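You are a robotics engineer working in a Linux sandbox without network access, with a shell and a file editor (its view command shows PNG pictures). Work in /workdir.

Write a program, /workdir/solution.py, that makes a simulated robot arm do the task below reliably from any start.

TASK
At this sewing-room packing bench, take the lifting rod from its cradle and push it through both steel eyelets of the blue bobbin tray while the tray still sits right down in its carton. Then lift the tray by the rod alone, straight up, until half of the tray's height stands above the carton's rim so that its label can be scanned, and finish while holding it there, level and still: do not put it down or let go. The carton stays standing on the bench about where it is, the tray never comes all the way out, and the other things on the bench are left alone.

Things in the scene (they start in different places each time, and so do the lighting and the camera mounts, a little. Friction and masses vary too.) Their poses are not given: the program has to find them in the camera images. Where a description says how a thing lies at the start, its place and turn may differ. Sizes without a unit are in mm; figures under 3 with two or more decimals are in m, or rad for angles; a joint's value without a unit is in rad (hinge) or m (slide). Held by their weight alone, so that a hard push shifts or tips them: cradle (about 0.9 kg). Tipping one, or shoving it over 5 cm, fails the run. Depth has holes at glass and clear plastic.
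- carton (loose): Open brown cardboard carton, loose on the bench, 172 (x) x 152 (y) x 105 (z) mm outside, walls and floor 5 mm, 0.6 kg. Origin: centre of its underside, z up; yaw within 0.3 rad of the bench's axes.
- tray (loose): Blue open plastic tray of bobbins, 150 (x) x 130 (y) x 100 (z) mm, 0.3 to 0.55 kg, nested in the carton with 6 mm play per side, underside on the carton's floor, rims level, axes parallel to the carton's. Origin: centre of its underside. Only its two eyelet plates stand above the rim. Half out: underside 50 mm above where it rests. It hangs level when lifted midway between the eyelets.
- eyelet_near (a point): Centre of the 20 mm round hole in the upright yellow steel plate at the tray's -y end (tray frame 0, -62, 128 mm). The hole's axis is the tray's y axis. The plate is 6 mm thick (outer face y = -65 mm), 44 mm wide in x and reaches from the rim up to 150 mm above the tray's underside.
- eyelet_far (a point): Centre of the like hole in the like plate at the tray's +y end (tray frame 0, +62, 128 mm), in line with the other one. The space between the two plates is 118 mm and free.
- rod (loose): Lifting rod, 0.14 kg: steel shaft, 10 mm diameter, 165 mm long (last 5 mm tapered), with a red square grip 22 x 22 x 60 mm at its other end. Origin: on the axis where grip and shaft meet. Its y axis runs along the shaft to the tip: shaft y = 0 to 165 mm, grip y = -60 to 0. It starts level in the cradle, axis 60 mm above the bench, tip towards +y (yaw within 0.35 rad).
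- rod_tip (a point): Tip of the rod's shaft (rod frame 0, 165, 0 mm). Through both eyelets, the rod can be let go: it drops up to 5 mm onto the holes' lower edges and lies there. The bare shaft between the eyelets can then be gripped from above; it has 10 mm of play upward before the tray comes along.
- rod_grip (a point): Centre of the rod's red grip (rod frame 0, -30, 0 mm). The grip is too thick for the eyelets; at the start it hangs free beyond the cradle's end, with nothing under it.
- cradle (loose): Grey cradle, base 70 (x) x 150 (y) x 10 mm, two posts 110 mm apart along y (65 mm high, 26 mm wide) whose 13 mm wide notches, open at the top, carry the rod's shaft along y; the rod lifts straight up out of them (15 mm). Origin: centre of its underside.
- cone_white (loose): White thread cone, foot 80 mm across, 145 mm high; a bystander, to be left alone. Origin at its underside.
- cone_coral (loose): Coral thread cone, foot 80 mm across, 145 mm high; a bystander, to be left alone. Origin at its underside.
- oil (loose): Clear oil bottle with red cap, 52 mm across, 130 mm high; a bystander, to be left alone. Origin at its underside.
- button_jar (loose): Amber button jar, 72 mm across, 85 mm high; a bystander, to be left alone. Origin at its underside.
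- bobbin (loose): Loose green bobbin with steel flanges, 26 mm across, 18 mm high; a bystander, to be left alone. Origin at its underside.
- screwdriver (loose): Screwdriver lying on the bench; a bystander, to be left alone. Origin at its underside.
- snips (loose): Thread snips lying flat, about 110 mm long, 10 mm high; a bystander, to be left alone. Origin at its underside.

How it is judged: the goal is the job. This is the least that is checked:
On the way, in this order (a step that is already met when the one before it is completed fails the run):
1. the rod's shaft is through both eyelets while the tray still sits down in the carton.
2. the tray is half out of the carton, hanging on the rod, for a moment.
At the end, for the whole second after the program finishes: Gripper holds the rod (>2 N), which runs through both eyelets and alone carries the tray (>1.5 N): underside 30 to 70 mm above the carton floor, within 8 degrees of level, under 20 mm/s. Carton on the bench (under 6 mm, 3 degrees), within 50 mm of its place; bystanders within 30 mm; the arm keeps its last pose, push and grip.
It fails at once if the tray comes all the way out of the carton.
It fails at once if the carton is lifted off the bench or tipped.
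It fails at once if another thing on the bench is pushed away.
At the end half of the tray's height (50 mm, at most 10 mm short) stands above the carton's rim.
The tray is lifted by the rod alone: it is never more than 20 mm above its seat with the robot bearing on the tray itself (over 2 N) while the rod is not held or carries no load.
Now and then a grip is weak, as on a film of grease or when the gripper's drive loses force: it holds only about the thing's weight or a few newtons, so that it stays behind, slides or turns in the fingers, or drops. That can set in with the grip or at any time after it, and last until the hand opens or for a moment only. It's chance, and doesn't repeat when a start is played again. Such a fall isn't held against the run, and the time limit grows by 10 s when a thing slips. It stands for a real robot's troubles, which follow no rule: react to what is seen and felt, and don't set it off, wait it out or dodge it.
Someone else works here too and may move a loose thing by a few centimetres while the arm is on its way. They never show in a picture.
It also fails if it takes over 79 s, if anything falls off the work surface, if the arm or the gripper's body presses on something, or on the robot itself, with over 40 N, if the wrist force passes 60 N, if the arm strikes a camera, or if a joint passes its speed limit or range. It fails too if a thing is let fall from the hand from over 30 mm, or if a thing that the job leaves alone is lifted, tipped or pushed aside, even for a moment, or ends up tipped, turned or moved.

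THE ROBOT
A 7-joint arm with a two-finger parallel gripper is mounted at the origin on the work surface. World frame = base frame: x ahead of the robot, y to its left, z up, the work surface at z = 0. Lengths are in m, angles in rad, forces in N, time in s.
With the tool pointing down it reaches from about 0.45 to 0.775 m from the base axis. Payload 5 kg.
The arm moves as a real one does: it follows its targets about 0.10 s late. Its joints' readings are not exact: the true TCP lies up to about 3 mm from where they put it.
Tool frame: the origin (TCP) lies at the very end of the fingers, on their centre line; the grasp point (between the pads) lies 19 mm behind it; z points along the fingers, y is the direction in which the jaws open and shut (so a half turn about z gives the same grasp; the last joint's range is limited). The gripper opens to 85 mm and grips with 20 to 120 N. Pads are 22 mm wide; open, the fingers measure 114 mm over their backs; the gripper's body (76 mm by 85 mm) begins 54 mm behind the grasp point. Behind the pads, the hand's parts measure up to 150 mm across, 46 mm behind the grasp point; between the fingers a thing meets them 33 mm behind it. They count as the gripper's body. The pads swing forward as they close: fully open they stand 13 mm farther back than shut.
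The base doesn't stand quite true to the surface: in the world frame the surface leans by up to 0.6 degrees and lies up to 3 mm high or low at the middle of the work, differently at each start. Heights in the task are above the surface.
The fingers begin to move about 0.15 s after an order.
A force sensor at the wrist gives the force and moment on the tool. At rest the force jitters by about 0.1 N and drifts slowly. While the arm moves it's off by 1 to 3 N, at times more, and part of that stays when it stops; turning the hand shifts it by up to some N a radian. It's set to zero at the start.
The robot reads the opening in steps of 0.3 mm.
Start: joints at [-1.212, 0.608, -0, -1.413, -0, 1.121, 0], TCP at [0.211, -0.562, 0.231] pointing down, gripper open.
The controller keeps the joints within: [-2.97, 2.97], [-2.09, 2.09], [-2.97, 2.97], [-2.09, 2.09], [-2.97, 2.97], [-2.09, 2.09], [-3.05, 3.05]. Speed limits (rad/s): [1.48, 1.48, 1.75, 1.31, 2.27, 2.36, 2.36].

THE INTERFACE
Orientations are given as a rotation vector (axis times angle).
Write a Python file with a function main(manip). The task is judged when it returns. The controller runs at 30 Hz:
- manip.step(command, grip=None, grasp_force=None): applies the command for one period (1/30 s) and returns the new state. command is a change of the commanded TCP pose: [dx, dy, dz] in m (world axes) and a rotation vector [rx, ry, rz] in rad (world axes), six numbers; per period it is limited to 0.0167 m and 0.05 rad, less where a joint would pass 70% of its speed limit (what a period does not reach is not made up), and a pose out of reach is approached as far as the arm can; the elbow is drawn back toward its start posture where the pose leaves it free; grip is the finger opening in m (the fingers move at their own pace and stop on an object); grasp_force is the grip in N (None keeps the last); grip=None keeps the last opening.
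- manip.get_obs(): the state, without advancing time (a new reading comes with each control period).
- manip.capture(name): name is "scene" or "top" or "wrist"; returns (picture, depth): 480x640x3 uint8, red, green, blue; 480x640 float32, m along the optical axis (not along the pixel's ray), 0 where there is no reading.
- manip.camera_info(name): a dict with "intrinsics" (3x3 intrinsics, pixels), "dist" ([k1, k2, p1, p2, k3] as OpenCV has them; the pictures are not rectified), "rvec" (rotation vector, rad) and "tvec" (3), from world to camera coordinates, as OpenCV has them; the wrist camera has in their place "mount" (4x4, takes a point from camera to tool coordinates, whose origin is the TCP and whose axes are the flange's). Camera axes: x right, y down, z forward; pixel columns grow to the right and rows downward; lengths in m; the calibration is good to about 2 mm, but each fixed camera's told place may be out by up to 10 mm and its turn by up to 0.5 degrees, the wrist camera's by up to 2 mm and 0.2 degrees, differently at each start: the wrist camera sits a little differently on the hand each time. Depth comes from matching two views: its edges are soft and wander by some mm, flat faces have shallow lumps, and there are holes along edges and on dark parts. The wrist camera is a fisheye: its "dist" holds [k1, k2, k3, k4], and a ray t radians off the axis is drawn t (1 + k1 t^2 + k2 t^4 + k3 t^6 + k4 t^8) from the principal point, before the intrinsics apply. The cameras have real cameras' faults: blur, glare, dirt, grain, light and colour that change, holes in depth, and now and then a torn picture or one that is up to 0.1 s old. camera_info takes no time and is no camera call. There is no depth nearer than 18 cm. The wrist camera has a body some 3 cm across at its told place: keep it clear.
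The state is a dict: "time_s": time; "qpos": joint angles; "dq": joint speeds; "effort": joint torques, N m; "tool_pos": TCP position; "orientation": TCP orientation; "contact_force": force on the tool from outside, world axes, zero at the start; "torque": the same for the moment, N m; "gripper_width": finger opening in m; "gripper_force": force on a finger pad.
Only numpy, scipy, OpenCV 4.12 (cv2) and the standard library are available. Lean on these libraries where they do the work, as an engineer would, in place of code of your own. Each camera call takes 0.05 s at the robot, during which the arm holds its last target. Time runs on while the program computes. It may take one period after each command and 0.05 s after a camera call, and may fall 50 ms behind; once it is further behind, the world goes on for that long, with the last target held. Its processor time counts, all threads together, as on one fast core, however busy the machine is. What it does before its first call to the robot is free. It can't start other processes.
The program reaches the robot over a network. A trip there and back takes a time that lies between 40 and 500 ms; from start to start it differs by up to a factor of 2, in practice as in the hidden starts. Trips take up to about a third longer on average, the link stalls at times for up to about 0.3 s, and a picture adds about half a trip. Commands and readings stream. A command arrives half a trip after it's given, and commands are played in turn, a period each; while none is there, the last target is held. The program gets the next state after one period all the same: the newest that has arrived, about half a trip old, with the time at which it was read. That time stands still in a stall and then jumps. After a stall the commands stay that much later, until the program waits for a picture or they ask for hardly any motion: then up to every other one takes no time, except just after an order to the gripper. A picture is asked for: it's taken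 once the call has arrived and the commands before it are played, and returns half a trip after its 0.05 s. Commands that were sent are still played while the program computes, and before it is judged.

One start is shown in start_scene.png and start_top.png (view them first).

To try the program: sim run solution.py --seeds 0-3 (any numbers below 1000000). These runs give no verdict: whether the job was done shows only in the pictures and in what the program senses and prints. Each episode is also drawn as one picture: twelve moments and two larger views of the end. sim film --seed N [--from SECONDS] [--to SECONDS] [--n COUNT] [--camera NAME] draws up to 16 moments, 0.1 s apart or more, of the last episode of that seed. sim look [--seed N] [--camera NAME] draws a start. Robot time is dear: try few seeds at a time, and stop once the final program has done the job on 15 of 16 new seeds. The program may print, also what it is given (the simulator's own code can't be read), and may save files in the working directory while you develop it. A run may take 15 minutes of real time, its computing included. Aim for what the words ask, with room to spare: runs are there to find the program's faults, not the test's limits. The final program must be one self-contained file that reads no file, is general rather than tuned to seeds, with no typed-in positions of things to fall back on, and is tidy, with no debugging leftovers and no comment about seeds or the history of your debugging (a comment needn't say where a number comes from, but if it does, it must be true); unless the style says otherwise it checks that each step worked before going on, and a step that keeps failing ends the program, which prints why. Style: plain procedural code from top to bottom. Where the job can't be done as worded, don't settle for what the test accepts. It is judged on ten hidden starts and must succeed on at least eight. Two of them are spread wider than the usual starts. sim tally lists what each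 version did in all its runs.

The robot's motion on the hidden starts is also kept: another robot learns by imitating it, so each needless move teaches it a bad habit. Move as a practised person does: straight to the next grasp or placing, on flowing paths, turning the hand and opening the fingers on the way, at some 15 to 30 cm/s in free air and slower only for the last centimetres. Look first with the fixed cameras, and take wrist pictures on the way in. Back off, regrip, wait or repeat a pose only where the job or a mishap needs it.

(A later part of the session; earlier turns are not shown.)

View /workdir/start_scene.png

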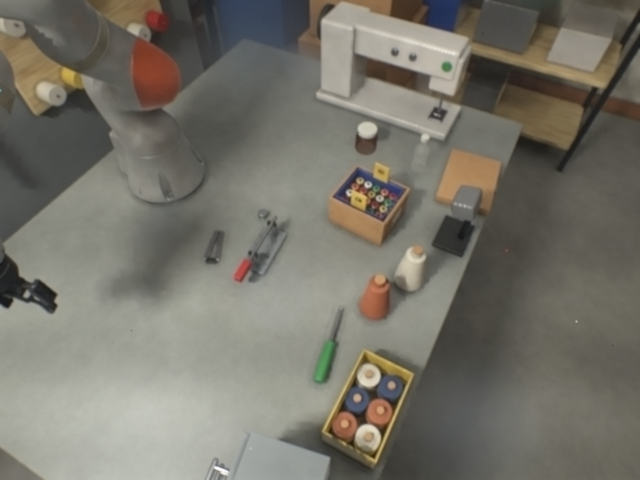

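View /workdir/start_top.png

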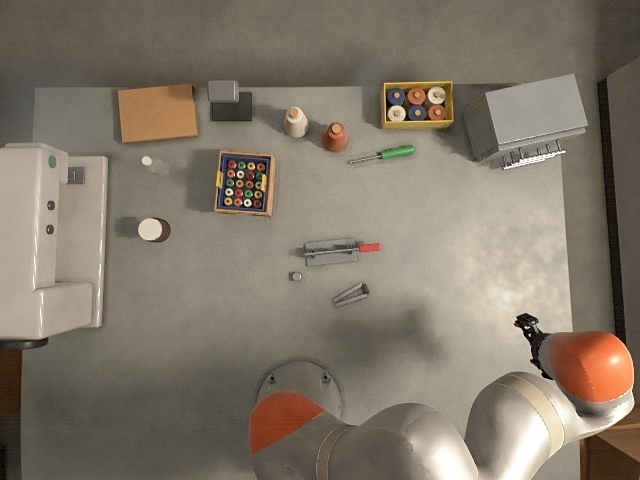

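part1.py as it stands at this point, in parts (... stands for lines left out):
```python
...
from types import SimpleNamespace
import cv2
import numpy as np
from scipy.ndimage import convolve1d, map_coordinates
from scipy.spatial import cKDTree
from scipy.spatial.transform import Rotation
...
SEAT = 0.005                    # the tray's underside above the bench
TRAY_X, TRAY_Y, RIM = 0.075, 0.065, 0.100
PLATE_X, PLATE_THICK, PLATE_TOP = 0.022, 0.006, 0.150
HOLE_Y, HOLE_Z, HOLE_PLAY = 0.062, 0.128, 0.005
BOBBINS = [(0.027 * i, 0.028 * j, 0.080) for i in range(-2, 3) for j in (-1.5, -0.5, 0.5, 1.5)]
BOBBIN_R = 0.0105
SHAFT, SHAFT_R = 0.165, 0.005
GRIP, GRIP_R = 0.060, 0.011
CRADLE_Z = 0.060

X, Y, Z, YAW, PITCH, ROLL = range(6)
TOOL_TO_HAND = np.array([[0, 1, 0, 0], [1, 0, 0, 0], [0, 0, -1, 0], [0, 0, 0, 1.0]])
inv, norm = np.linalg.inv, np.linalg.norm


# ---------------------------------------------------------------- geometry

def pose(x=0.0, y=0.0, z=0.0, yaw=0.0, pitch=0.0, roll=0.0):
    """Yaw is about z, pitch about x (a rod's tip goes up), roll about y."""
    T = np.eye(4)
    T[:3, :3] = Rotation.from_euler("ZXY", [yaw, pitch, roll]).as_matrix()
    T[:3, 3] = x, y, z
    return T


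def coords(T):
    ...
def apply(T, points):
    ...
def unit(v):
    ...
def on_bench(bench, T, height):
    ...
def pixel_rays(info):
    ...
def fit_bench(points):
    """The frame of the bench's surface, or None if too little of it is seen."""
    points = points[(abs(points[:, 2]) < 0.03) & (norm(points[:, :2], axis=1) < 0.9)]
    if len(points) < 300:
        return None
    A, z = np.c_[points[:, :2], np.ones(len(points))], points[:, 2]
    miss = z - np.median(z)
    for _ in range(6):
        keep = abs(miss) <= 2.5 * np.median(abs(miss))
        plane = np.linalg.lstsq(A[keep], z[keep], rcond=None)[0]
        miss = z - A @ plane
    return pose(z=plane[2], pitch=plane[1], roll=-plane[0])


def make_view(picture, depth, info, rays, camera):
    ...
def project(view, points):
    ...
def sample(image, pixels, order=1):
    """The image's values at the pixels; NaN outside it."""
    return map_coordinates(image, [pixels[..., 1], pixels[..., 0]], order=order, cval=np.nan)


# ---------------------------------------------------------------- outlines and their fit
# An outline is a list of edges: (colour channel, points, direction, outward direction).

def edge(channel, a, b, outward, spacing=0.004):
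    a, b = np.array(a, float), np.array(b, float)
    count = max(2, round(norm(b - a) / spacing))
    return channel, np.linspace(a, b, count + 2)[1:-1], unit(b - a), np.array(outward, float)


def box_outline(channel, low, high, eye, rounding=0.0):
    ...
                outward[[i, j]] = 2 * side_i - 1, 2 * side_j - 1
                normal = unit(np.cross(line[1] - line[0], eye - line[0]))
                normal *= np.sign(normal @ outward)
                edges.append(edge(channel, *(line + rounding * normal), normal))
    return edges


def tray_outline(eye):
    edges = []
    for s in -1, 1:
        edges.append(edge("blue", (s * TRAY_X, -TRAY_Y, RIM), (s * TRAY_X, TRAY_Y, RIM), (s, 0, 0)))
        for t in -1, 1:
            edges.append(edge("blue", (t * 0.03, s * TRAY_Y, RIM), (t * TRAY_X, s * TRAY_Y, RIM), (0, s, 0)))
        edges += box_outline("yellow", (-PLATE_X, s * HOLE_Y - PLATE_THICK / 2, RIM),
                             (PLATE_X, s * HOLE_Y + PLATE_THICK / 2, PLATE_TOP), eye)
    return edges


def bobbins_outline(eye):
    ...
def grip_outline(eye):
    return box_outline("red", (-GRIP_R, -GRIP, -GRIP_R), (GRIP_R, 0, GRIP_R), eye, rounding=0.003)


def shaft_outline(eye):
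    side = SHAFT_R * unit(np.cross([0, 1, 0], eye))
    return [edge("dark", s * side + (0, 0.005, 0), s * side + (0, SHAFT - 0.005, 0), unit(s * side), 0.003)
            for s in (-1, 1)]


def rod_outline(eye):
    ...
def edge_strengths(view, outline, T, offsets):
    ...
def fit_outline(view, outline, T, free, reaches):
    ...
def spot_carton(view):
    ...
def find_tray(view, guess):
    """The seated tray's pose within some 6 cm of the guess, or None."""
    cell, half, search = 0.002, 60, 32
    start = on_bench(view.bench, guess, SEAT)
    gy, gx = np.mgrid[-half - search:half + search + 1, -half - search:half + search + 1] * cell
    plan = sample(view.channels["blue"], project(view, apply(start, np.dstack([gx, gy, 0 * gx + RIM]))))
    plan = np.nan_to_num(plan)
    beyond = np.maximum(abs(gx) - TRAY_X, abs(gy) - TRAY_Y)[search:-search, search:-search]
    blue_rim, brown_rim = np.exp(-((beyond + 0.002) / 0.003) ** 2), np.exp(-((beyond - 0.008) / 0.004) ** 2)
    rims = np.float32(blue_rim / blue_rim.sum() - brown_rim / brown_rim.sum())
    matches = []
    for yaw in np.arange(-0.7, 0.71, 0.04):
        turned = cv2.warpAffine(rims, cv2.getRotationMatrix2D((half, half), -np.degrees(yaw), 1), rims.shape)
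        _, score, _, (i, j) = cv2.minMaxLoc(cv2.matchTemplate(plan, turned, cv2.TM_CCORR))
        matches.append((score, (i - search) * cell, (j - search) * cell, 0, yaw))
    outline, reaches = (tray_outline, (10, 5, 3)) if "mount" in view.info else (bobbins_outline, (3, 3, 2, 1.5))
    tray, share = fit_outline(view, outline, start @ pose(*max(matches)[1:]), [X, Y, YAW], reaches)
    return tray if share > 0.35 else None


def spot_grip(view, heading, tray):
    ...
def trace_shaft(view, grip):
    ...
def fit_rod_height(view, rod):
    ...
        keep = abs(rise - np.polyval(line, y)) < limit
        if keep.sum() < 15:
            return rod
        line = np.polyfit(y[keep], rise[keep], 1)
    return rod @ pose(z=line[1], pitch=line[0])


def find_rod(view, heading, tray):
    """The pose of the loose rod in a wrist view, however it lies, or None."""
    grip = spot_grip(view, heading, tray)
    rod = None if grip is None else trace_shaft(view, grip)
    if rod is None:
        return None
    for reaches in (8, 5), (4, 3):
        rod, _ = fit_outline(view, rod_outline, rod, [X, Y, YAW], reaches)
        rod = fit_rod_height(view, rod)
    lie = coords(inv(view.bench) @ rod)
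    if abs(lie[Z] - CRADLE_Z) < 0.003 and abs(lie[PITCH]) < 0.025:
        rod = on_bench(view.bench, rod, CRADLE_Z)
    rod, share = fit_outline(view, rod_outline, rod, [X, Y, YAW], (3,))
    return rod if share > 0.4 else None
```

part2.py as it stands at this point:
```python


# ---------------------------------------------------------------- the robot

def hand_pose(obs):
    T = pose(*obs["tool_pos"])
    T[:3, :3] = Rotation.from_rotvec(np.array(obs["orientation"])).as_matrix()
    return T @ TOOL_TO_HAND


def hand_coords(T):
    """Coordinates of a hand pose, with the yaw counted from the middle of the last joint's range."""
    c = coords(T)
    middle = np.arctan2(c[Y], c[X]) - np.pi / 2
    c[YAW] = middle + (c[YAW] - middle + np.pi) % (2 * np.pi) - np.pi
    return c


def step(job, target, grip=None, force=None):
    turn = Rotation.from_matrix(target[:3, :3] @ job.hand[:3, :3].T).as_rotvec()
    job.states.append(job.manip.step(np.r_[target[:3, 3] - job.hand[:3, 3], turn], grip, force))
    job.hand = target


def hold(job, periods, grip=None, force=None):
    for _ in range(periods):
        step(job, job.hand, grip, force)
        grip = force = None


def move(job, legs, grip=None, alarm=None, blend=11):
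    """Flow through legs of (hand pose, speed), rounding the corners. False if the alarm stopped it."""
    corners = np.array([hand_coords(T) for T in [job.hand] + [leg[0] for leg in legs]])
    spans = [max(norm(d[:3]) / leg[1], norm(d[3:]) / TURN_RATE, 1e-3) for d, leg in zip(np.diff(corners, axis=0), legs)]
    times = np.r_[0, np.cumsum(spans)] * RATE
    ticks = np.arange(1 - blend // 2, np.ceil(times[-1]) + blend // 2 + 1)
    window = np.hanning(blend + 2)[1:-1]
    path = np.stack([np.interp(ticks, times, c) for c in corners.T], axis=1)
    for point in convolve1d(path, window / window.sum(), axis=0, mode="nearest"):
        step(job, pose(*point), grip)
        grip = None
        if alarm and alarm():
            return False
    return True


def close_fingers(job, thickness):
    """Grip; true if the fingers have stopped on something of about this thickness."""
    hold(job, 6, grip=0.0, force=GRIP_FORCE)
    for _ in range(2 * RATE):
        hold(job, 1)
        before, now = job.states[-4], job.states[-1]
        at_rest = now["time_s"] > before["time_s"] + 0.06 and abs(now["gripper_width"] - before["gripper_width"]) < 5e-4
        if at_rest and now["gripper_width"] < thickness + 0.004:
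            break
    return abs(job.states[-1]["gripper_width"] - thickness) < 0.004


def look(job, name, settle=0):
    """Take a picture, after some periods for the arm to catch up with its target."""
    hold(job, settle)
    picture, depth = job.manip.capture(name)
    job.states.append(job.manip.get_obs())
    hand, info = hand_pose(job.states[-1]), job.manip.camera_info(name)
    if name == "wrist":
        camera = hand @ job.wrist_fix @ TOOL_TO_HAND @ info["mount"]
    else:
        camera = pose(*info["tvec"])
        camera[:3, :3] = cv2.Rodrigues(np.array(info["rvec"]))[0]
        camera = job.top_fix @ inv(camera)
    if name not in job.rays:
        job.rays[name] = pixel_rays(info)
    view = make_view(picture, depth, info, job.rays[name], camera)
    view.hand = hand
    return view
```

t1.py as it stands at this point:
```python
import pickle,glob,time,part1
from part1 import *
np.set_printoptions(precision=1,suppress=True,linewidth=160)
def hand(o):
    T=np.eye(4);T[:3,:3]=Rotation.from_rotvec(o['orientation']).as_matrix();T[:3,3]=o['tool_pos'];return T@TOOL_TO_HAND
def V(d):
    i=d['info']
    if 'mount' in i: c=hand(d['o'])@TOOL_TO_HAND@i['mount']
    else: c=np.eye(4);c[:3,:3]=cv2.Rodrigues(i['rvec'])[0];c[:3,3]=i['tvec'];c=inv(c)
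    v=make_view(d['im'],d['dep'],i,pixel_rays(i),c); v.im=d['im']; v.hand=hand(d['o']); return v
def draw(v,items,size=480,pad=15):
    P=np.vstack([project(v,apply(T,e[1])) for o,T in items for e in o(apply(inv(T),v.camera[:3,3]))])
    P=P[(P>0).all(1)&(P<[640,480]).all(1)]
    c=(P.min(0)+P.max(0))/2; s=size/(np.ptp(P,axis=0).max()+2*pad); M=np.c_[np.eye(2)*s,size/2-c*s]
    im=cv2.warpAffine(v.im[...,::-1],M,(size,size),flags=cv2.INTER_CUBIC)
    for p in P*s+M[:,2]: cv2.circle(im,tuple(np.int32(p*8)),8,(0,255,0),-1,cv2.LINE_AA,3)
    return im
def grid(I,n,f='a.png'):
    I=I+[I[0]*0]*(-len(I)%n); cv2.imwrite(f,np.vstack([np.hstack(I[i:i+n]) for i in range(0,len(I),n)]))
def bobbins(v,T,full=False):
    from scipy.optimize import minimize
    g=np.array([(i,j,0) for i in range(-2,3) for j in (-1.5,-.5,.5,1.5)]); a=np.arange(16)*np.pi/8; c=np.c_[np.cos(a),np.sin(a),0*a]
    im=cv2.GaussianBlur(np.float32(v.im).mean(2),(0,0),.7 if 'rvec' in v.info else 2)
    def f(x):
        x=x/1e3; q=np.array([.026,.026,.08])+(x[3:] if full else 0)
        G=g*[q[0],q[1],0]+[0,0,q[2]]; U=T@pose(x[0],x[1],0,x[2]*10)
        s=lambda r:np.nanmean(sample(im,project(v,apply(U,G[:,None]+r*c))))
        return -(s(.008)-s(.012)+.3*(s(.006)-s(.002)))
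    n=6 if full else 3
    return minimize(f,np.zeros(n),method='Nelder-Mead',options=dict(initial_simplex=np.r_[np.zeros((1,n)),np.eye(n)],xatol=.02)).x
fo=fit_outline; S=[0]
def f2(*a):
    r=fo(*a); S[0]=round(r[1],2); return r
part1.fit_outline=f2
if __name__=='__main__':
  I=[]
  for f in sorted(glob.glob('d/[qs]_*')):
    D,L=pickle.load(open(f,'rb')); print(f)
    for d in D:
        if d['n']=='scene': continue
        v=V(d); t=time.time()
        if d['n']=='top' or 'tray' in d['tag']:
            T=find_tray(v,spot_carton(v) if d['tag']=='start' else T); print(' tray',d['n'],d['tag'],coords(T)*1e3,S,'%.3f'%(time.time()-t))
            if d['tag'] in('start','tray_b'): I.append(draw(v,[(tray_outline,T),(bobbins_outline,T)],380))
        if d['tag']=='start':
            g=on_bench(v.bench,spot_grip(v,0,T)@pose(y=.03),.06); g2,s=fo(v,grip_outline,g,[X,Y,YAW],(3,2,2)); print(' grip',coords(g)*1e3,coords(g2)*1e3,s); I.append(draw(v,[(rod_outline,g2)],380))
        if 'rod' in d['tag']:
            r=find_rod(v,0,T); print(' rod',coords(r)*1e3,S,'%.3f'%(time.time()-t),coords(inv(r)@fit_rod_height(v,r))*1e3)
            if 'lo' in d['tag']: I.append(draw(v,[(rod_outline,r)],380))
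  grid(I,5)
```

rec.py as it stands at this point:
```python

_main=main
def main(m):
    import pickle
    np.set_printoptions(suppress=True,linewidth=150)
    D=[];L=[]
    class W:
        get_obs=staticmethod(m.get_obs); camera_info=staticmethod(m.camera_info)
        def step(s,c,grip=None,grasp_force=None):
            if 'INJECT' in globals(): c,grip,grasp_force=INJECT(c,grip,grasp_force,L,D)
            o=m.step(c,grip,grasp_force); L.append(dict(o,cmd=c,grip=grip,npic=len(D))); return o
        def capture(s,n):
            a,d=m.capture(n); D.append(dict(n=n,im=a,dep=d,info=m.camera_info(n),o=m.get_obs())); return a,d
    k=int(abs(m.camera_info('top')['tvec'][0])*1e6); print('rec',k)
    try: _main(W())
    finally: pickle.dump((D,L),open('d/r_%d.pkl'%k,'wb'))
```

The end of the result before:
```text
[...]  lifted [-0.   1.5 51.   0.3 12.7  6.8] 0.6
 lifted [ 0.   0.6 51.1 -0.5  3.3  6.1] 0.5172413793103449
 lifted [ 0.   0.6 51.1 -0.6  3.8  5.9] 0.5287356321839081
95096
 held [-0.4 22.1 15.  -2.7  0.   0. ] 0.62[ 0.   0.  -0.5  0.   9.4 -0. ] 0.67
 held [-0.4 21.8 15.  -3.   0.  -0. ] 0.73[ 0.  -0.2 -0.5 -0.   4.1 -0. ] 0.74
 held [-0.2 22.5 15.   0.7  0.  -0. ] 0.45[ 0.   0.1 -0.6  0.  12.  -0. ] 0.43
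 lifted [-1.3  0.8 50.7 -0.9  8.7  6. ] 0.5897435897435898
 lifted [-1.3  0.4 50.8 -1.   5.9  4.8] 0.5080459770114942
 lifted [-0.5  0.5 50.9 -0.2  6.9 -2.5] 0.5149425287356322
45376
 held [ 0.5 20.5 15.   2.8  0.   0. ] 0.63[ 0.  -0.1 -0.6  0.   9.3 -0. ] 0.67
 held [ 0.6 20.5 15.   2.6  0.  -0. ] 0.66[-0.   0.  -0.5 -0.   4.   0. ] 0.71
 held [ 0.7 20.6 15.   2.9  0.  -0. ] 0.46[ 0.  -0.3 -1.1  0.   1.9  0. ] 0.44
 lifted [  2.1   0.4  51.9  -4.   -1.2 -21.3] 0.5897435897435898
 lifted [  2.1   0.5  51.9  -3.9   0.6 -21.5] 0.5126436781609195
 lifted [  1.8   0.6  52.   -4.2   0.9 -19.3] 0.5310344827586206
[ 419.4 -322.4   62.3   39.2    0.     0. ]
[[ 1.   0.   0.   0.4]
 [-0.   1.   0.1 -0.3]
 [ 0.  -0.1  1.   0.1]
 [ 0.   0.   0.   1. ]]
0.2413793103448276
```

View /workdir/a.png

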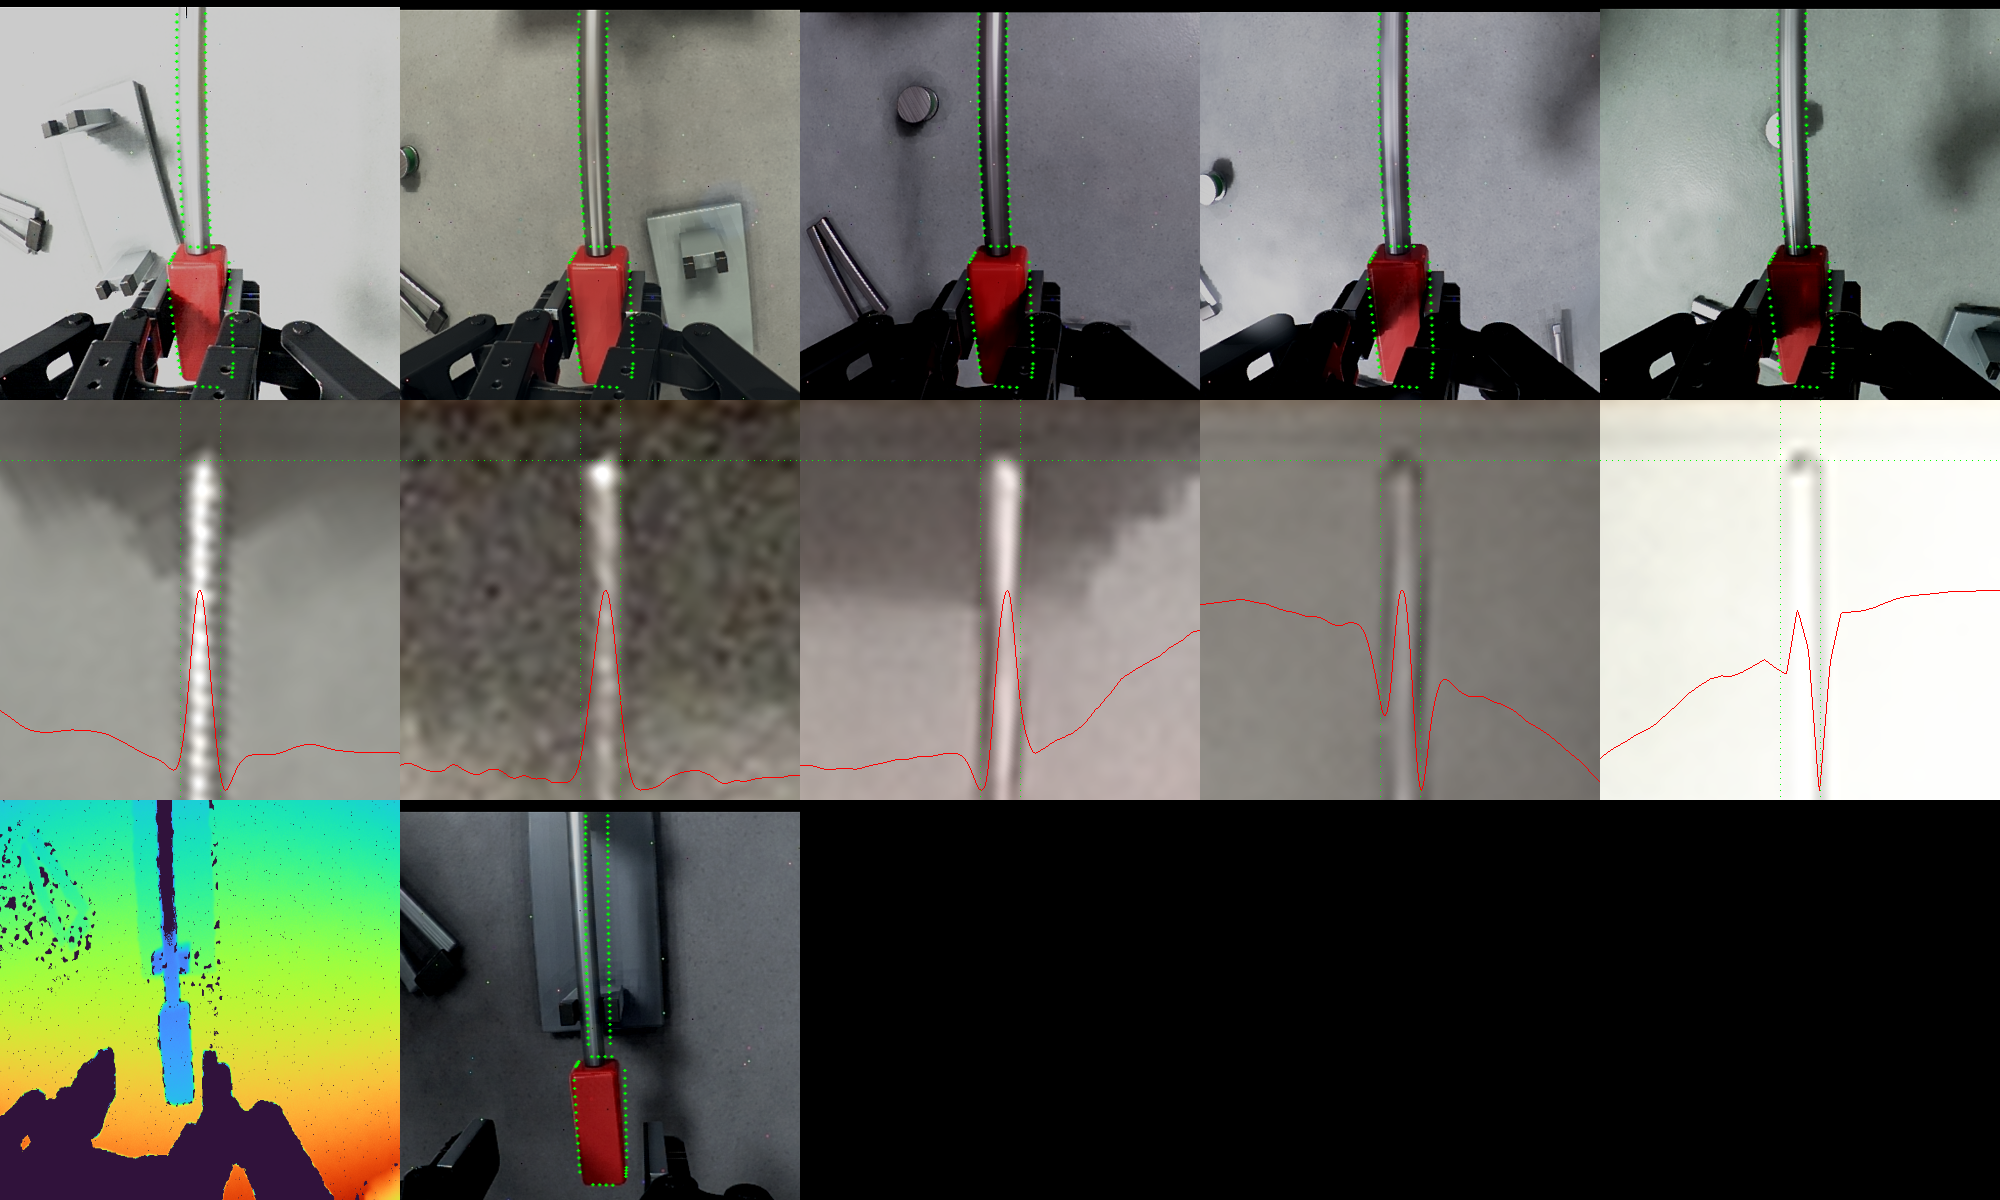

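```bash
cd /workdir; python3 - <<'E'
s=open('part1.py').read()
def R(a,b):
    global s
    assert a in s,a
    s=s.replace(a,b)
R('''CRADLE_Z = 0.060
''','''CRADLE_Z = 0.060

# How the job is done. An "advance" is how far the rod's tip is past the near eyelet's centre.
RATE = 30
FAST, TURN_RATE = 0.26, 1.35
GRIP_FORCE, LIGHT_FORCE = 80, 20
OPENING = 0.046
GRASP_Y, GRASP_DEPTH = -0.022, 0.015        # the TCP along the rod, and below its axis
STAND_OFF, THROUGH = -0.045, 0.150          # the advance for taking aim, and for letting go
LIFT = 0.053
TRIES = 4
''')
R('''inv, norm = np.linalg.inv, np.linalg.norm
''','''inv, norm = np.linalg.inv, np.linalg.norm


class GiveUp(Exception):
    """A step keeps failing; the message says which."""
''')
R("(-GRIP_R, -GRIP, -GRIP_R)","(-GRIP_R, 0.002 - GRIP, -GRIP_R)")
R("spacing=0.004","spacing=0.003");R("unit(s * side), 0.003)","unit(s * side))")
R("def edge(channel, a, b, outward, spacing=0.003):","def edge(channel, a, b, outward):");R("/ spacing))","/ 0.003))")
R("count = max(2, round(norm(b - a) / 0.003))","count = max(2, round(norm(b - a) / 0.003))")
R('''    for reaches in (8, 5), (4, 3):''','''    for reaches in (8, 5), (4, 3):''')
a=s.index('def find_rod');b=s.index('    if rod is None:',a)
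s=s[:a]+'''def find_rod(view, grip):
    """The pose of the loose rod in a wrist view, however it lies, or None."""
    rod = trace_shaft(view, grip)
'''+s[b:]
R("return rod if share > 0.4 else None","return rod if share > 0.3 else None")
R('''    outline, reaches = (tray_outline, (10, 5, 3)) if''','''    outline, reaches = (tray_outline, (10, 8, 5, 3)) if''')
R('''def tray_outline(eye):
    edges = []''','''def tray_outline(eye):
    edges = bobbins_outline(eye)''')
R("    return tray if share > 0.35 else None",'''    return tray if share > (0.3 if "mount" in view.info else 0.75) else None''')
R('''    if name == "x"''' if 0 else '''"""The frame of the bench's surface, or None if too little of it is seen."""''','''"""The frame of the bench's surface, or None if too little of it is seen."""''')
s+='''

def find_held_rod(view, held):
    """The rod's pose in the hand, where it may have slid or swung since it was at held, or None."""
    def contrast(T):
        strength = edge_strengths(view, rod_outline, view.hand @ T, np.arange(-2.0, 2.1))[3]
        return np.clip(strength.max(axis=1), 0, 0.06).sum() / (len(strength) + 30)

    def refine(T):
        rod, share = fit_outline(view, rod_outline, view.hand @ T, [Y, Z, PITCH], (8, 5, 3))
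        return inv(view.hand) @ rod, share

    best, share = refine(held)
    if share < 0.35 or tip_shift(best, held) > 0.004:
        guesses = [pose(z=GRASP_DEPTH - drop, pitch=swing) @ pose(y=slide - GRASP_Y)
                   for swing in np.arange(-1.4, 0.31, 0.1) for slide in (-0.01, 0, 0.01) for drop in (0, 0.008)]
        fits = [(best, share)] + [refine(T) for T in sorted(guesses, key=contrast)[-8:]]
        best, share = max(fits, key=lambda fit: fit[1])
    return best if share > 0.28 else None


def tip_shift(a, b):
    return norm(apply(a - b, (0, SHAFT, 0)))


def find_tip_offset(view, rod):
    """How far from its known place the top view shows the held rod's tip, or None if it is unclear.

    The shaft shows as a bright line between darker flanks.
    """
    cell, flank = 0.0005, 10
    x, y = np.arange(-64, 65) * cell, SHAFT + np.arange(-0.075, 0.04, 0.001)
    gx, gy = np.meshgrid(x, y)
    plan = sample(view.channels["bright"], project(view, apply(rod, np.dstack([gx, gy, 0 * gx]))))
    left, centre, right, x = plan[:, :-2 * flank], plan[:, flank:-flank], plan[:, 2 * flank:], x[flank:-flank]
    shaft = (y > SHAFT - 0.06) & (y < SHAFT - 0.01)
    ridge = np.minimum((centre - left)[shaft].mean(axis=0), (centre - right)[shaft].mean(axis=0))
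    near = abs(x - x[ridge.argmax()]) < 0.005
    if not ridge.max() > max(0.005, 2.5 * ridge[~near].max()):
        return None
    line = centre - (left + right) / 2
    column = np.argmax(line[shaft].mean(axis=0) * near)
    end = np.argmax(np.cumsum(np.clip(line[:, column] / line[shaft, column].mean(), 0, 0.8) - 0.4))
    return rod[:3, :3] @ (x[column], y[end] + 0.002 - SHAFT, 0)


def shaft_spans_eyelets(view, tray):
    """Whether the shaft hides what lies below it, both between the plates and beyond the far one."""
    hidden = []
    for y in np.linspace(-0.02, 0.05, 20), np.linspace(TRAY_Y + 0.005, TRAY_Y + 0.012, 8):
        spots = apply(tray, [np.c_[0 * y + x, y, 0 * y + HOLE_Z] for x in (-0.003, 0, 0.003)])
        behind = sample(view.depth, project(view, spots), order=0) - apply(inv(view.camera), spots)[..., 2]
        hidden.append(np.mean(np.any(behind < 0.015, axis=0)))
    return min(hidden) > 0.6


def find_lifted_tray(view, seat):
    """The tray's coordinates relative to its seat, or None."""
    fits = []
    for z in np.linspace(LIFT, 0, 7):
        fits.append(fit_outline(view, tray_outline, seat @ pose(z=z), list(range(6)), (10, 6, 4, 3)))
        if fits[-1][1] > 0.4:
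            break
    tray, share = max(fits, key=lambda fit: fit[1])
    return coords(inv(seat) @ tray) if share > 0.28 else None
'''
open('part1.py','w').write(s)

s=open('part2.py').read()
R('''def close_fingers''','''def felt(job, zero=0.0):
    """Force and moment in the hand's axes, less zero: the median of the last three readings."""
    readings = [np.r_[s["contact_force"], s["torque"]] for s in job.states[-3:]]
    return (np.median(readings, axis=0).reshape(2, 3) @ hand_pose(job.states[-1])[:3, :3]).ravel() - zero


def lower_gently(job, legs, grip=None):
    """Move down; on meeting something, go back to just above where it was felt and return false."""
    zero = felt(job)
    if move(job, legs, grip, alarm=lambda: felt(job, zero)[Z] > 12):
        return True
    move(job, [(pose(z=0.002) @ hand_pose(job.states[-3]), FAST)], blend=3)
    return False


def gripping(job, thickness):
    """Whether the pads press firmly on something of about this thickness."""
    state = job.states[-1]
    return -0.006 < state["gripper_width"] - thickness < 0.003 and state["gripper_force"] > GRIP_FORCE / 2


def open_fingers(job, width=OPENING):
    hold(job, 9, grip=width, force=GRIP_FORCE)


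def close_fingers''')
R('''    """Grip; true if the fingers have stopped on something of about this thickness."""
''','')
a=s.index('    for _ in range(2 * RATE)');b=s.index('def look')
s=s[:a]+'''    for _ in range(RATE + RATE // 2):
        hold(job, 1)
        if gripping(job, thickness):
            return True
    return False


'''+s[b:]
R('''    if name == "wrist":
''','''    if settle and norm(hand[:3, 3] - job.hand[:3, 3]) > 0.005:
        job.hand = hand         # the controller cut the move short
    if name == "wrist":
''')
R("camera = job.top_fix @ inv(camera)","camera = inv(camera)")
R('''    view.hand = hand
''','''    view.hand = hand
    if view.bench is None:
        view.bench = job.bench
    job.bench = view.bench if name == "wrist" else job.bench
''')
open('part2.py','w').write(s)
E
cat > part3.py <<'E'


# ---------------------------------------------------------------- planning the rod's way

def rod_in_eyelet(job, advance, slant=(0.0, 0.0), rise=0.0):
    """The hand's pose that puts the rod's axis through the near eyelet at a slant (yaw, pitch)."""
    return job.tray @ pose(0, -HOLE_Y, HOLE_Z + rise, *slant) @ pose(y=advance - SHAFT) @ inv(job.held)


def engagement(job):
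    """The held rod's advance and slant if it is in the near eyelet, else None."""
    rod = inv(job.tray) @ job.hand @ job.held
    hole = apply(inv(rod), (0, -HOLE_Y, HOLE_Z))
    inside = norm(hole[[X, Z]]) < 0.012 and 0 < hole[Y] < SHAFT - 0.003
    return (SHAFT - hole[Y], coords(rod)[[YAW, PITCH]]) if inside else None


def clearance(job, hands):
    """The least gap between the tall things on the bench and the hand with its rod along a path."""
    balls = [(*apply(job.held, (0, y, 0)), SHAFT_R if y > 0 else 1.4 * GRIP_R) for y in np.linspace(-0.05, SHAFT, 12)]
    balls += [(s * x, 0, z, r) for s in (-1, 1) for x, z, r in ((0.018, 0.012, 0.016), (0.04, 0.07, 0.035))]
    balls = np.array(balls)
    path = np.vstack([np.linspace(hand_coords(a), hand_coords(b), 16) for a, b in zip(hands, hands[1:])])
    gaps = job.tall.query([apply(pose(*c), balls[:, :3]) for c in path], distance_upper_bound=0.07)[0]
    return np.min(gaps - balls[:, 3])


def first_clear(options, gap):
    """The first option that leaves a safe gap, or else the one that leaves the widest."""
    gaps = []
    for option in options:
        gaps.append(gap(option))
        if gaps[-1] > 0.022:
            return option
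    if max(gaps) < 0:
        raise GiveUp("there is no clear way for the rod into the eyelets")
    return options[np.argmax(gaps)]


def slant_at(job, advance):
    """The rod straightens out while its tip is between the plates."""
    return job.slant * np.interp(advance, (0.04, 0.10), (1, 0))


def choose_slant(job):
    """Enter straight if there is room and reach for it, else at the least slant that gives them."""
    def gap(slant):
        hands = [rod_in_eyelet(job, advance, slant) for advance in (STAND_OFF, 0.04)]
        wrist = apply(hands[0], (0, 0, 0.28))
        return min(clearance(job, hands), 0.8 - norm(wrist[:2]))

    slants = [np.array([yaw, -pitch]) for yaw in (0, -0.1, 0.1, -0.2, 0.2) for pitch in (0, 0.1, 0.2, 0.3)]
    return first_clear(sorted(slants, key=norm), gap)


def way_to_stand_off(job):
    """Legs that lift the rod and carry it, no higher than needed, to just before the near eyelet."""
    goal = rod_in_eyelet(job, STAND_OFF, job.slant)
    tip = apply(inv(job.tray) @ job.hand @ job.held, (0, SHAFT, 0))
    level = on_bench(job.bench, job.hand @ job.held, SEAT + HOLE_Z) @ inv(job.held)
    lowest = level[Z, 3] + 0.05 * (tip[Y] > -TRAY_Y - 0.015)
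    ways = []
    for height in lowest + np.array([0, 0.03, 0.06, 0.09]):
        up, over = level.copy(), goal.copy()
        up[Z, 3], over[Z, 3] = max(height, job.hand[Z, 3]), max(height, goal[Z, 3])
        ways.append([(up, 0.15), (over, FAST), (goal, 0.15)])
    return first_clear(ways, lambda way: clearance(job, [job.hand] + [leg[0] for leg in way]))


def note_clutter(job, view, rod, least_height):
    """Remember where things other than the rod lie on the bench."""
    points = view.points[::2, ::2][view.valid[::2, ::2]]
    off_rod = norm(apply(inv(rod), points)[:, [X, Z]], axis=1) > 0.025
    height = apply(inv(view.bench), points)[:, Z]
    job.clutter.append(points[off_rod & (height > least_height) & (height < 0.2), :2])


def free_place(job, rod):
    """A pose in which the rod can lie on the bare bench with its tip near where it is now."""
    clutter = cKDTree(np.vstack(job.clutter))
    tip = apply(rod, (0, SHAFT, 0))
    shape = [(0, y, 0) for y in np.linspace(-GRIP, SHAFT, 16)] + [(x, GRASP_Y, 0) for x in (-0.03, 0.03)]
    options = []
    for dx, dy, turn in (np.array(list(np.ndindex(7, 7, 5))) - (3, 5, 2)) * (0.03, 0.03, 0.25):
        place = pose(tip[X] + dx, tip[Y] + dy, 0, coords(rod)[YAW] + turn) @ pose(y=-SHAFT)
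        spots = np.vstack([apply(place, shape), np.linspace(tip, tip + (dx, dy, 0), 5)])
        crowding = np.sum(1 - np.minimum(clutter.query(spots[:, :2], distance_upper_bound=0.025)[0] / 0.025, 1))
        out_of_reach = not 0.4 < norm(apply(place, (0, GRASP_Y, 0))) < 0.76
        options.append((crowding + 10 * out_of_reach + 6 * np.hypot(dx, dy) + 0.5 * abs(turn), place))
    return on_bench(job.bench, min(options, key=lambda option: option[0])[1], GRIP_R)


# ---------------------------------------------------------------- the steps of the job

def survey(job):
    """Find the tray, the rod and the tall things in the top view."""
    for _ in range(TRIES):
        view = look(job, "top")
        job.tray = find_tray(view, spot_carton(view))
        grip = None if job.tray is None else spot_grip(view, 0.0, job.tray)
        if grip is not None:
            break
    else:
        raise GiveUp("the top camera does not show the " + ("tray" if job.tray is None else "rod"))
    job.rod = on_bench(view.bench, grip @ pose(y=GRIP / 2), CRADLE_Z)
    points = view.points[view.valid]
    height = apply(inv(view.bench), points)[:, Z]
    off_carton = np.any(abs(apply(inv(job.tray), points)[:, :2]) > (TRAY_X + 0.025, TRAY_Y + 0.025), axis=1)
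    off_robot = (norm(points[:, :2] - job.hand[:2, 3], axis=1) > 0.15) & (norm(points[:, :2], axis=1) > 0.25)
    job.tall = cKDTree(points[off_carton & off_robot & (height > 0.095) & (height < 0.25)])
    note_clutter(job, view, job.rod, 0.016)


def approach_rod(job):
    """Bring the open hand over the rod's grip and find the rod in the wrist view."""
    for _ in range(TRIES):
        height = max(CRADLE_Z, apply(job.rod, [(0, -GRIP, 0), (0, 0.1, 0)])[:, Z].max()) + 0.08
        above = on_bench(job.bench, job.rod @ pose(y=GRASP_Y - 0.01), height)
        clear = pose(z=max(0, above[Z, 3] - job.hand[Z, 3])) @ job.hand
        move(job, [(clear, 0.18), (above, FAST)], grip=OPENING + 0.012, blend=15)
        view = look(job, "wrist", settle=4)
        grip = spot_grip(view, coords(job.rod)[YAW], job.tray)
        if grip is None:
            grip = spot_grip(look(job, "top"), coords(job.rod)[YAW], job.tray)
        if grip is None:
            move(job, [(pose(z=0.06) @ job.hand, FAST), (job.home, FAST)], blend=15)
            survey(job)
            continue
        rod = find_rod(view, grip)
        job.rod = grip @ pose(y=GRIP / 2) if rod is None else rod
        if rod is not None:
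            note_clutter(job, view, rod, 0.005)
            return view
    raise GiveUp("the wrist camera does not show the rod")


def grasp_pose(view, rod):
    """Square on the grip, as deep as what lies under the fingers allows."""
    pitch = coords(rod)[PITCH]
    centre = rod @ pose(y=GRASP_Y, pitch=np.clip(pitch, -0.4, 0.5) - pitch)
    x, y, z = apply(inv(centre), view.points[view.valid]).T
    below = z[(abs(x) > GRIP_R + 0.011) & (abs(x) < OPENING / 2 + 0.012) & (abs(y) < 0.013)]
    floor = max(np.percentile(below, 95) if len(below) else -1, -coords(inv(view.bench) @ centre)[Z])
    return centre @ pose(z=np.clip(floor + 0.003, -GRASP_DEPTH, 0.003))


def take_rod(job):
    """Grip the rod where it lies and see that it sits in the hand as planned."""
    for _ in range(TRIES):
        view = approach_rod(job)
        job.grasp = grasp_pose(view, job.rod)
        job.zero = felt(job)
        down = lower_gently(job, [(job.grasp @ pose(z=0.04), 0.2), (job.grasp, 0.1)], grip=OPENING)
        if down and close_fingers(job, 2 * GRIP_R):
            view = look(job, "wrist")
            planned = inv(job.grasp) @ job.rod
            rod, share = fit_outline(view, rod_outline, view.hand @ planned, [X, Y, YAW], (12, 8, 4, 3))
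            if share > 0.3 and gripping(job, 2 * GRIP_R):
                # The jaws centre the rod, so any sideways offset is the wrist camera's own.
                seen = coords(inv(view.hand) @ rod)
                job.held = planned @ pose(y=coords(inv(view.hand @ planned) @ rod)[Y])
                job.wrist_fix = inv(pose(x=seen[X] + seen[Y] * seen[YAW], yaw=seen[YAW])) @ job.wrist_fix
                return
        print("The grasp on the rod did not take; trying again.")
        open_fingers(job)
    raise GiveUp("the rod cannot be gripped")


def rod_sags(job):
    """Whether the overhanging rod's moment has left the wrist; the hand's own inertia is taken off."""
    load = felt(job, job.zero)
    return load[3] - 0.055 * load[Y] > -0.035


def check_hold(job):
    """Look at the held rod and update its pose. Returns the view and how far the tip has slipped."""
    for settle in 4, 0:
        view = look(job, "wrist", settle)
        if job.states[-1]["gripper_width"] < 0.004:
            break
        held = find_held_rod(view, job.held)
        if held is not None:
            slip = tip_shift(held, job.held)
            if slip < 0.004:
                return view, 0.0
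            if not settle:
                job.held = held
                return view, slip
    return view, np.inf


def put_down(job, view):
    """After a slip, rest the rod where it came from or on the bare bench, and open the hand."""
    rod = job.hand @ job.held
    if job.states[-1]["gripper_width"] < 0.004:
        print("The rod has dropped; picking it up again.")
        job.rod = on_bench(job.bench, rod, SEAT + HOLE_Z)
        return
    print("The rod has slipped in the fingers; setting it down to grip it afresh.")
    hold(job, 1, grip=0.0, force=LIGHT_FORCE)
    axis_height = job.held[Z, 3] - job.held[Y, 3] * np.tan(np.clip(coords(job.held)[PITCH], -1, 1))
    sunk = np.clip(GRASP_DEPTH - axis_height, 0, GRASP_DEPTH)
    support = apply(inv(rod) @ job.rod, (0, SHAFT - 0.025, 0))
    if abs(support[X]) < 0.008 and abs(support[Z]) < 0.025 and support[Y] < SHAFT:
        lower_gently(job, [(pose(z=sunk + 0.025) @ job.grasp, 0.1), (pose(z=sunk) @ job.grasp, 0.04)])
    else:
        note_clutter(job, view, rod, 0.005)
        job.rod = free_place(job, rod)
        low = job.rod @ pose(y=GRASP_Y, z=0.003 - GRIP_R)
        height = min(job.hand[Z, 3] - low[Z, 3], SHAFT)
        length = SHAFT - GRASP_Y
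        lower_gently(job, [(low @ pose(y=length - np.sqrt(length**2 - z**2), z=z), speed)
                           for z, speed in ((height, 0.1), (0.6 * height, 0.1), (0.2 * height, 0.1), (0, 0.03))])
    open_fingers(job)


def carry_rod(job):
    """Carry the rod to just before the near eyelet. False if it had to be let go."""
    def slipping():
        lifted = norm(job.states[-3]["tool_pos"] - job.grasp[:3, 3]) > 0.008
        return not gripping(job, 2 * GRIP_R) or lifted and (
            norm(felt(job, job.zero)[:3]) > 10 or trust_moment and rod_sags(job))

    job.slant = choose_slant(job)
    for trust_moment in True, False:
        arrived = move(job, way_to_stand_off(job), alarm=slipping, blend=15)
        view, slip = check_hold(job)
        if slip > 0.02 or not gripping(job, 2 * GRIP_R) or slip and rod_sags(job):
            break
        if arrived:
            return True
    put_down(job, view)
    return False


def aim_from_top(job):
    """Place the tray relative to the rod's tip, both seen in one top view. False if either is unclear."""
    for _ in range(2):
        view = look(job, "top")
        rod = job.hand @ job.held
        tray = find_tray(view, job.tray)
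        offset = find_tip_offset(view, view.bench @ inv(job.bench) @ rod)
        if tray is not None and offset is not None:
            job.tray = pose(*-offset) @ job.bench @ inv(view.bench) @ tray
            job.tray = on_bench(job.bench, job.tray, SEAT)
            return True
    return False


def aim_from_above(job):
    """Take the rod over the tray for a close look, and come back before the near eyelet."""
    print("Taking a closer look at the eyelets.")
    up = rod_in_eyelet(job, STAND_OFF, rise=0.075)
    move(job, [(up, 0.18), (rod_in_eyelet(job, 0.12, rise=0.075), FAST)], alarm=lambda: not gripping(job, 2 * GRIP_R))
    for settle in 4, 0, 0:
        tray = find_tray(look(job, "wrist", settle), job.tray)
        if tray is not None:
            job.tray = tray
            move(job, [(rod_in_eyelet(job, STAND_OFF, rise=0.075), FAST), (rod_in_eyelet(job, STAND_OFF, job.slant), 0.15)])
            return
    raise GiveUp("the wrist camera does not show the tray")


def push_rod(job, resting, rise):
    """Push the rod on through the eyelets, slowly at each plate. False if it was stopped.

    A rod that has sagged in the fingers is slid along resting on the near hole's lower edge.
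    Rise aims the tip that much higher.
    """
    def at(advance, slant=None):
        slant = slant_at(job, advance) if slant is None else slant
        if resting:
            return rod_in_eyelet(job, advance, slant + (0, (HOLE_PLAY + rise) / (2 * HOLE_Y)), 0.001 - HOLE_PLAY)
        return rod_in_eyelet(job, advance, slant, rise)

    def blocked():
        load = felt(job, zero)
        return load[Y] < -2.2 and load[3] < -0.25 or norm(load[:3]) > 6

    def slipping():
        return not resting and (not gripping(job, 2 * GRIP_R) or carried and rod_sags(job))

    zero, carried = felt(job), not rod_sags(job)
    start, slant = engagement(job) or (STAND_OFF, None)
    end = min(THROUGH, SHAFT + job.held[Y, 3] - 0.021)
    legs = [] if slant is None else [(at(start, s), 0.08) for s in np.linspace(slant, slant_at(job, start), 5)[1:]]
    stations = (-0.022, 0.1), (-0.009, 0.06), (0.016, 0.03), (0.04, 0.1), (0.07, 0.1), (0.1, 0.1), (0.113, 0.07)
    legs += [(at(advance), speed) for advance, speed in stations if advance > start] + [(at(end), 0.035)]
    if move(job, legs, alarm=lambda: blocked() or slipping()):
        return True
    if blocked():
        move(job, [(hand_pose(job.states[-3]) @ job.held @ pose(y=-0.015) @ inv(job.held), 0.12)], blend=5)
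    return False


def thread_rod(job):
    """Aim the rod and push it through both eyelets. False if it had to be let go."""
    resting = False
    for attempt, rise in enumerate((0, 0, 0.003, -0.003, 0.005)):
        if not engagement(job):
            if attempt:
                move(job, [(rod_in_eyelet(job, STAND_OFF, job.slant), 0.1)])
                hold(job, 4)
            before = job.tray
            if not aim_from_top(job) or attempt and abs(coords(inv(before) @ job.tray)[X]) < 0.004:
                aim_from_above(job)
                view, slip = check_hold(job)
                if slip:
                    put_down(job, view)
                    return False
        pushed = push_rod(job, resting, rise)
        view, slip = check_hold(job)
        engaged = engagement(job)
        if engaged and engaged[0] > 0.09:
            tray = find_tray(view, job.tray)
            job.tray = job.tray if tray is None else tray
            engaged = engagement(job)
        if engaged and engaged[0] > 2 * HOLE_Y + 0.015:
            return True
        if job.states[-1]["gripper_width"] < 0.004 or slip and not engaged:
            put_down(job, view)
            return False
        resting = bool(engaged) and (resting or rod_sags(job) or not gripping(job, 2 * GRIP_R))
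        print("The rod", "is not through" if pushed else "was stopped", "- aiming again.")
    raise GiveUp("the rod does not go through the eyelets")


def lift_tray(job):
    """Lift the gripped shaft straight up. True once the tray hangs half out, level and still."""
    zero = felt(job)
    move(job, [(pose(z=2 * HOLE_PLAY + 0.004) @ job.hand, 0.04), (pose(z=2 * HOLE_PLAY + LIFT) @ job.hand, 0.08)],
         alarm=lambda: not gripping(job, 2 * SHAFT_R) or felt(job, zero)[Z] < -25, blend=15)
    hold(job, 5)
    seen = []
    for _ in range(16):
        tray = find_lifted_tray(look(job, "wrist"), job.tray)
        seen += [] if tray is None else [tray]
        if not gripping(job, 2 * SHAFT_R) or seen and (abs(seen[-1][Z] - LIFT) > 0.006 or norm(seen[-1][PITCH:]) > 0.09):
            break
        if len(seen) >= 3 and norm(np.ptp(seen[-3:], axis=0)[:3]) < 0.0013:
            print(f"Holding the tray {1000 * seen[-1][Z]:.0f} mm up, {np.degrees(norm(seen[-1][PITCH:])):.1f} degrees off level.")
            return True
    print("The tray does not hang as it should; gripping the shaft afresh.")
    height = seen[-1][Z] if seen else LIFT
    if job.states[-1]["gripper_width"] > 0.004 and height > 0.003:
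        lower_gently(job, [(pose(z=-height - HOLE_PLAY) @ job.hand, 0.06)])
    return False


def regrip_and_lift(job):
    """Let the rod lie in the eyelets, grip it midway between them and lift. False if it is not through."""
    for _ in range(TRIES):
        open_fingers(job)
        above = job.tray @ pose(y=-0.015, z=PLATE_TOP + 0.02)
        move(job, [(pose(z=max(0, above[Z, 3] - job.hand[Z, 3])) @ job.hand, 0.18), (above, 0.2)])
        for settle in 4, 0, 0:
            view = look(job, "wrist", settle)
            tray = find_tray(view, job.tray)
            if tray is not None and shaft_spans_eyelets(view, tray):
                break
        else:
            print("The rod is not seen lying through both eyelets; taking it again.")
            job.rod = job.tray @ pose(y=THROUGH - HOLE_Y - SHAFT, z=HOLE_Z)
            return False
        job.tray = tray
        middle = tray @ pose(z=HOLE_Z - HOLE_PLAY - GRASP_DEPTH)
        if (lower_gently(job, [(middle @ pose(z=0.035), 0.15), (middle, 0.1)])
                and close_fingers(job, 2 * SHAFT_R) and lift_tray(job)):
            return True
    raise GiveUp("the tray cannot be held up by the rod")


def main(manip):
    state = manip.get_obs()
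    job = SimpleNamespace(
        manip=manip, states=[state], rays={},
        home=hand_pose(state), hand=hand_pose(state),       # where the hand started, and its present target
        wrist_fix=np.eye(4), zero=None,                     # the wrist camera's error, the empty hand's load
        bench=np.eye(4), tray=None, rod=None, tall=None, clutter=[],
        grasp=None, held=None, slant=None)                  # where the rod was taken, how it is held and enters
    try:
        survey(job)
        for _ in range(TRIES):
            take_rod(job)
            if (engagement(job) or carry_rod(job)) and thread_rod(job) and regrip_and_lift(job):
                return
        raise GiveUp("the rod keeps slipping")
    except GiveUp as reason:
        print(f"Stopped: {reason}.")
E
cat > mk.sh <<'E'
cat part1.py part2.py part3.py > solution.py; cat solution.py trace.py $1 rec.py > dev.py
E
cat > trace.py <<'E'

def _wrap(n):
    f=globals()[n]
    def g(*a,**k):
        r=f(*a,**k)
        if n=='fit_outline': _S[0]=round(float(r[1]),2); return r
        if n=='look': _S[1]=a[0]; return r
        o=r
        if isinstance(r,np.ndarray): o=((coords(r) if r.shape==(4,4) else r)*1e3).round(1)
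        if n=='find_tray' and r is not None and 'mount' in a[0].info: o=('rel',(coords(inv(a[1])@r)*1e3).round(1)[:4].tolist())
        if n=='find_held_rod' and r is not None: o=(o[[1,2,4]].tolist(),round(tip_shift(r,a[1])*1e3))
        if n=='find_lifted_tray' and r is not None: o=o[[0,2,4,5]]
        print('%.1f'%_S[1].states[-1]['time_s'],n[5:],o,_S[0]); return r
    globals()[n]=g
_S=[0,0]
for _n in 'fit_outline look find_tray find_rod find_held_rod find_tip_offset find_lifted_tray choose_slant'.split(): _wrap(_n)
E
mv trace.py tr_.py; sed -i 's/trace.py/tr_.py/' mk.sh; sh mk.sh
cat > t3.py <<'E'
from t1 import *
held=pose(y=.022,z=.015)
for k in 64756,78339,62433,95096,45376:
  D,L=pickle.load(open('d/r_%d.pkl'%k,'rb')); W=[V(d) for d in D]; print(k)
  T=find_tray(W[4],spot_carton(W[0])); U=find_tray(W[6],T); print(S,shaft_spans_eyelets(W[6],U)); print(coords(inv(U)@find_tray(W[5],T))*1e3,S)
  r,s=fo(W[2],rod_outline,W[2].hand@held,[X,Y,YAW],(12,8,4,3)); ref=inv(W[2].hand)@r
  for i in 2,3,5:
    t=time.time();h=find_held_rod(W[i],ref); print(' held',coords(inv(ref)@h)*1e3,S,time.time()-t)
  off=find_tip_offset(W[4],W[4].bench@inv(W[3].bench)@W[3].hand@ref); print(' off',off*1e3, coords(inv(U)@pose(*-off)@W[3].bench@inv(W[4].bench)@T)*1e3)
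E
python3 t3.py
```

```text
64756
[np.float64(0.53)] True
[ 0.  -0.8 -0.7  3.   0.2  0.5] [np.float64(0.53)]
 held [ 0.  -0.1 -0.3 -0.   2.9  0. ] [np.float64(0.55)] 0.0058057308197021484
 held [ -0.   -0.4   0.    0.  -10.7  -0. ] [np.float64(0.59)] 0.005750417709350586
 held [-0.  -0.   0.4  0.  18.  -0. ] [np.float64(0.41)] 0.005667448043823242
 off [6.6 7.7 0. ] [ 0.  -2.9 -1.5  0.4  0.7  1.9]
78339
[np.float64(0.52)] True
[-0.  -0.2 -0.4  1.5 -0.3  0.8] [np.float64(0.54)]
 held [-0.   0.1  0.1 -0.  -0.9  0. ] [np.float64(0.56)] 0.006300926208496094
 held [ 0.   0.  -0.  -0.  -9.1  0. ] [np.float64(0.64)] 0.006079196929931641
 held [-0.   0.3 -1.1 -0.  12.  -0. ] [np.float64(0.36)] 0.006176471710205078
 off [11.6 11.5  0.1] [-1.5 -5.5 -1.1  3.9  0.3  1.7]
62433
[np.float64(0.59)] True
[ 0.1 -0.2 -0.5  2.5 -0.7  0.8] [np.float64(0.63)]
 held [-0.  -0.2 -0.6  0.   7.1  0. ] [np.float64(0.62)] 0.0062122344970703125
 held [-0.   0.5 -0.7  0.   1.6 -0. ] [np.float64(0.67)] 0.0055158138275146484
 held [-0.  -0.1 -0.7 -0.   5.7  0. ] [np.float64(0.52)] 0.005892038345336914
 off [ 1.7 -1.9  0. ] [-2.4 -3.4 -1.1  6.3  0.3  1.4]
95096
[np.float64(0.6)] True
[-0.1 -0.  -0.6  1.7 -0.2  0.6] [np.float64(0.61)]
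 held [-0.  -0.1 -0.1  0.   0.3 -0. ] [np.float64(0.62)] 0.005465030670166016
 held [-0.  -0.3 -0.4 -0.  -1.2  0. ] [np.float64(0.69)] 0.005752086639404297
 held [-0.   0.  -0.2  0.  -0.8 -0. ] [np.float64(0.46)] 0.005803346633911133
 off [ 1.4 -5.9 -0. ] [-0.8  3.2 -1.3  0.   0.5  1.7]
45376
[np.float64(0.54)] True
[-0.2  0.5 -0.4  2.9 -0.2  0.5] [np.float64(0.61)]
 held [ 0.  -0.2 -0.4 -0.   5.2 -0. ] [np.float64(0.62)] 0.005218982696533203
 held [-0.  -0.3  0.2  0.  -9.2  0. ] [np.float64(0.64)] 0.0053310394287109375
 held [ 0.  -0.2 -0.9 -0.  -4.1 -0. ] [np.float64(0.42)] 0.005342006683349609
 off [-15.5  -1.8   0. ] [ 0.2  2.9 -1.1  1.6  0.1  1.6]
```

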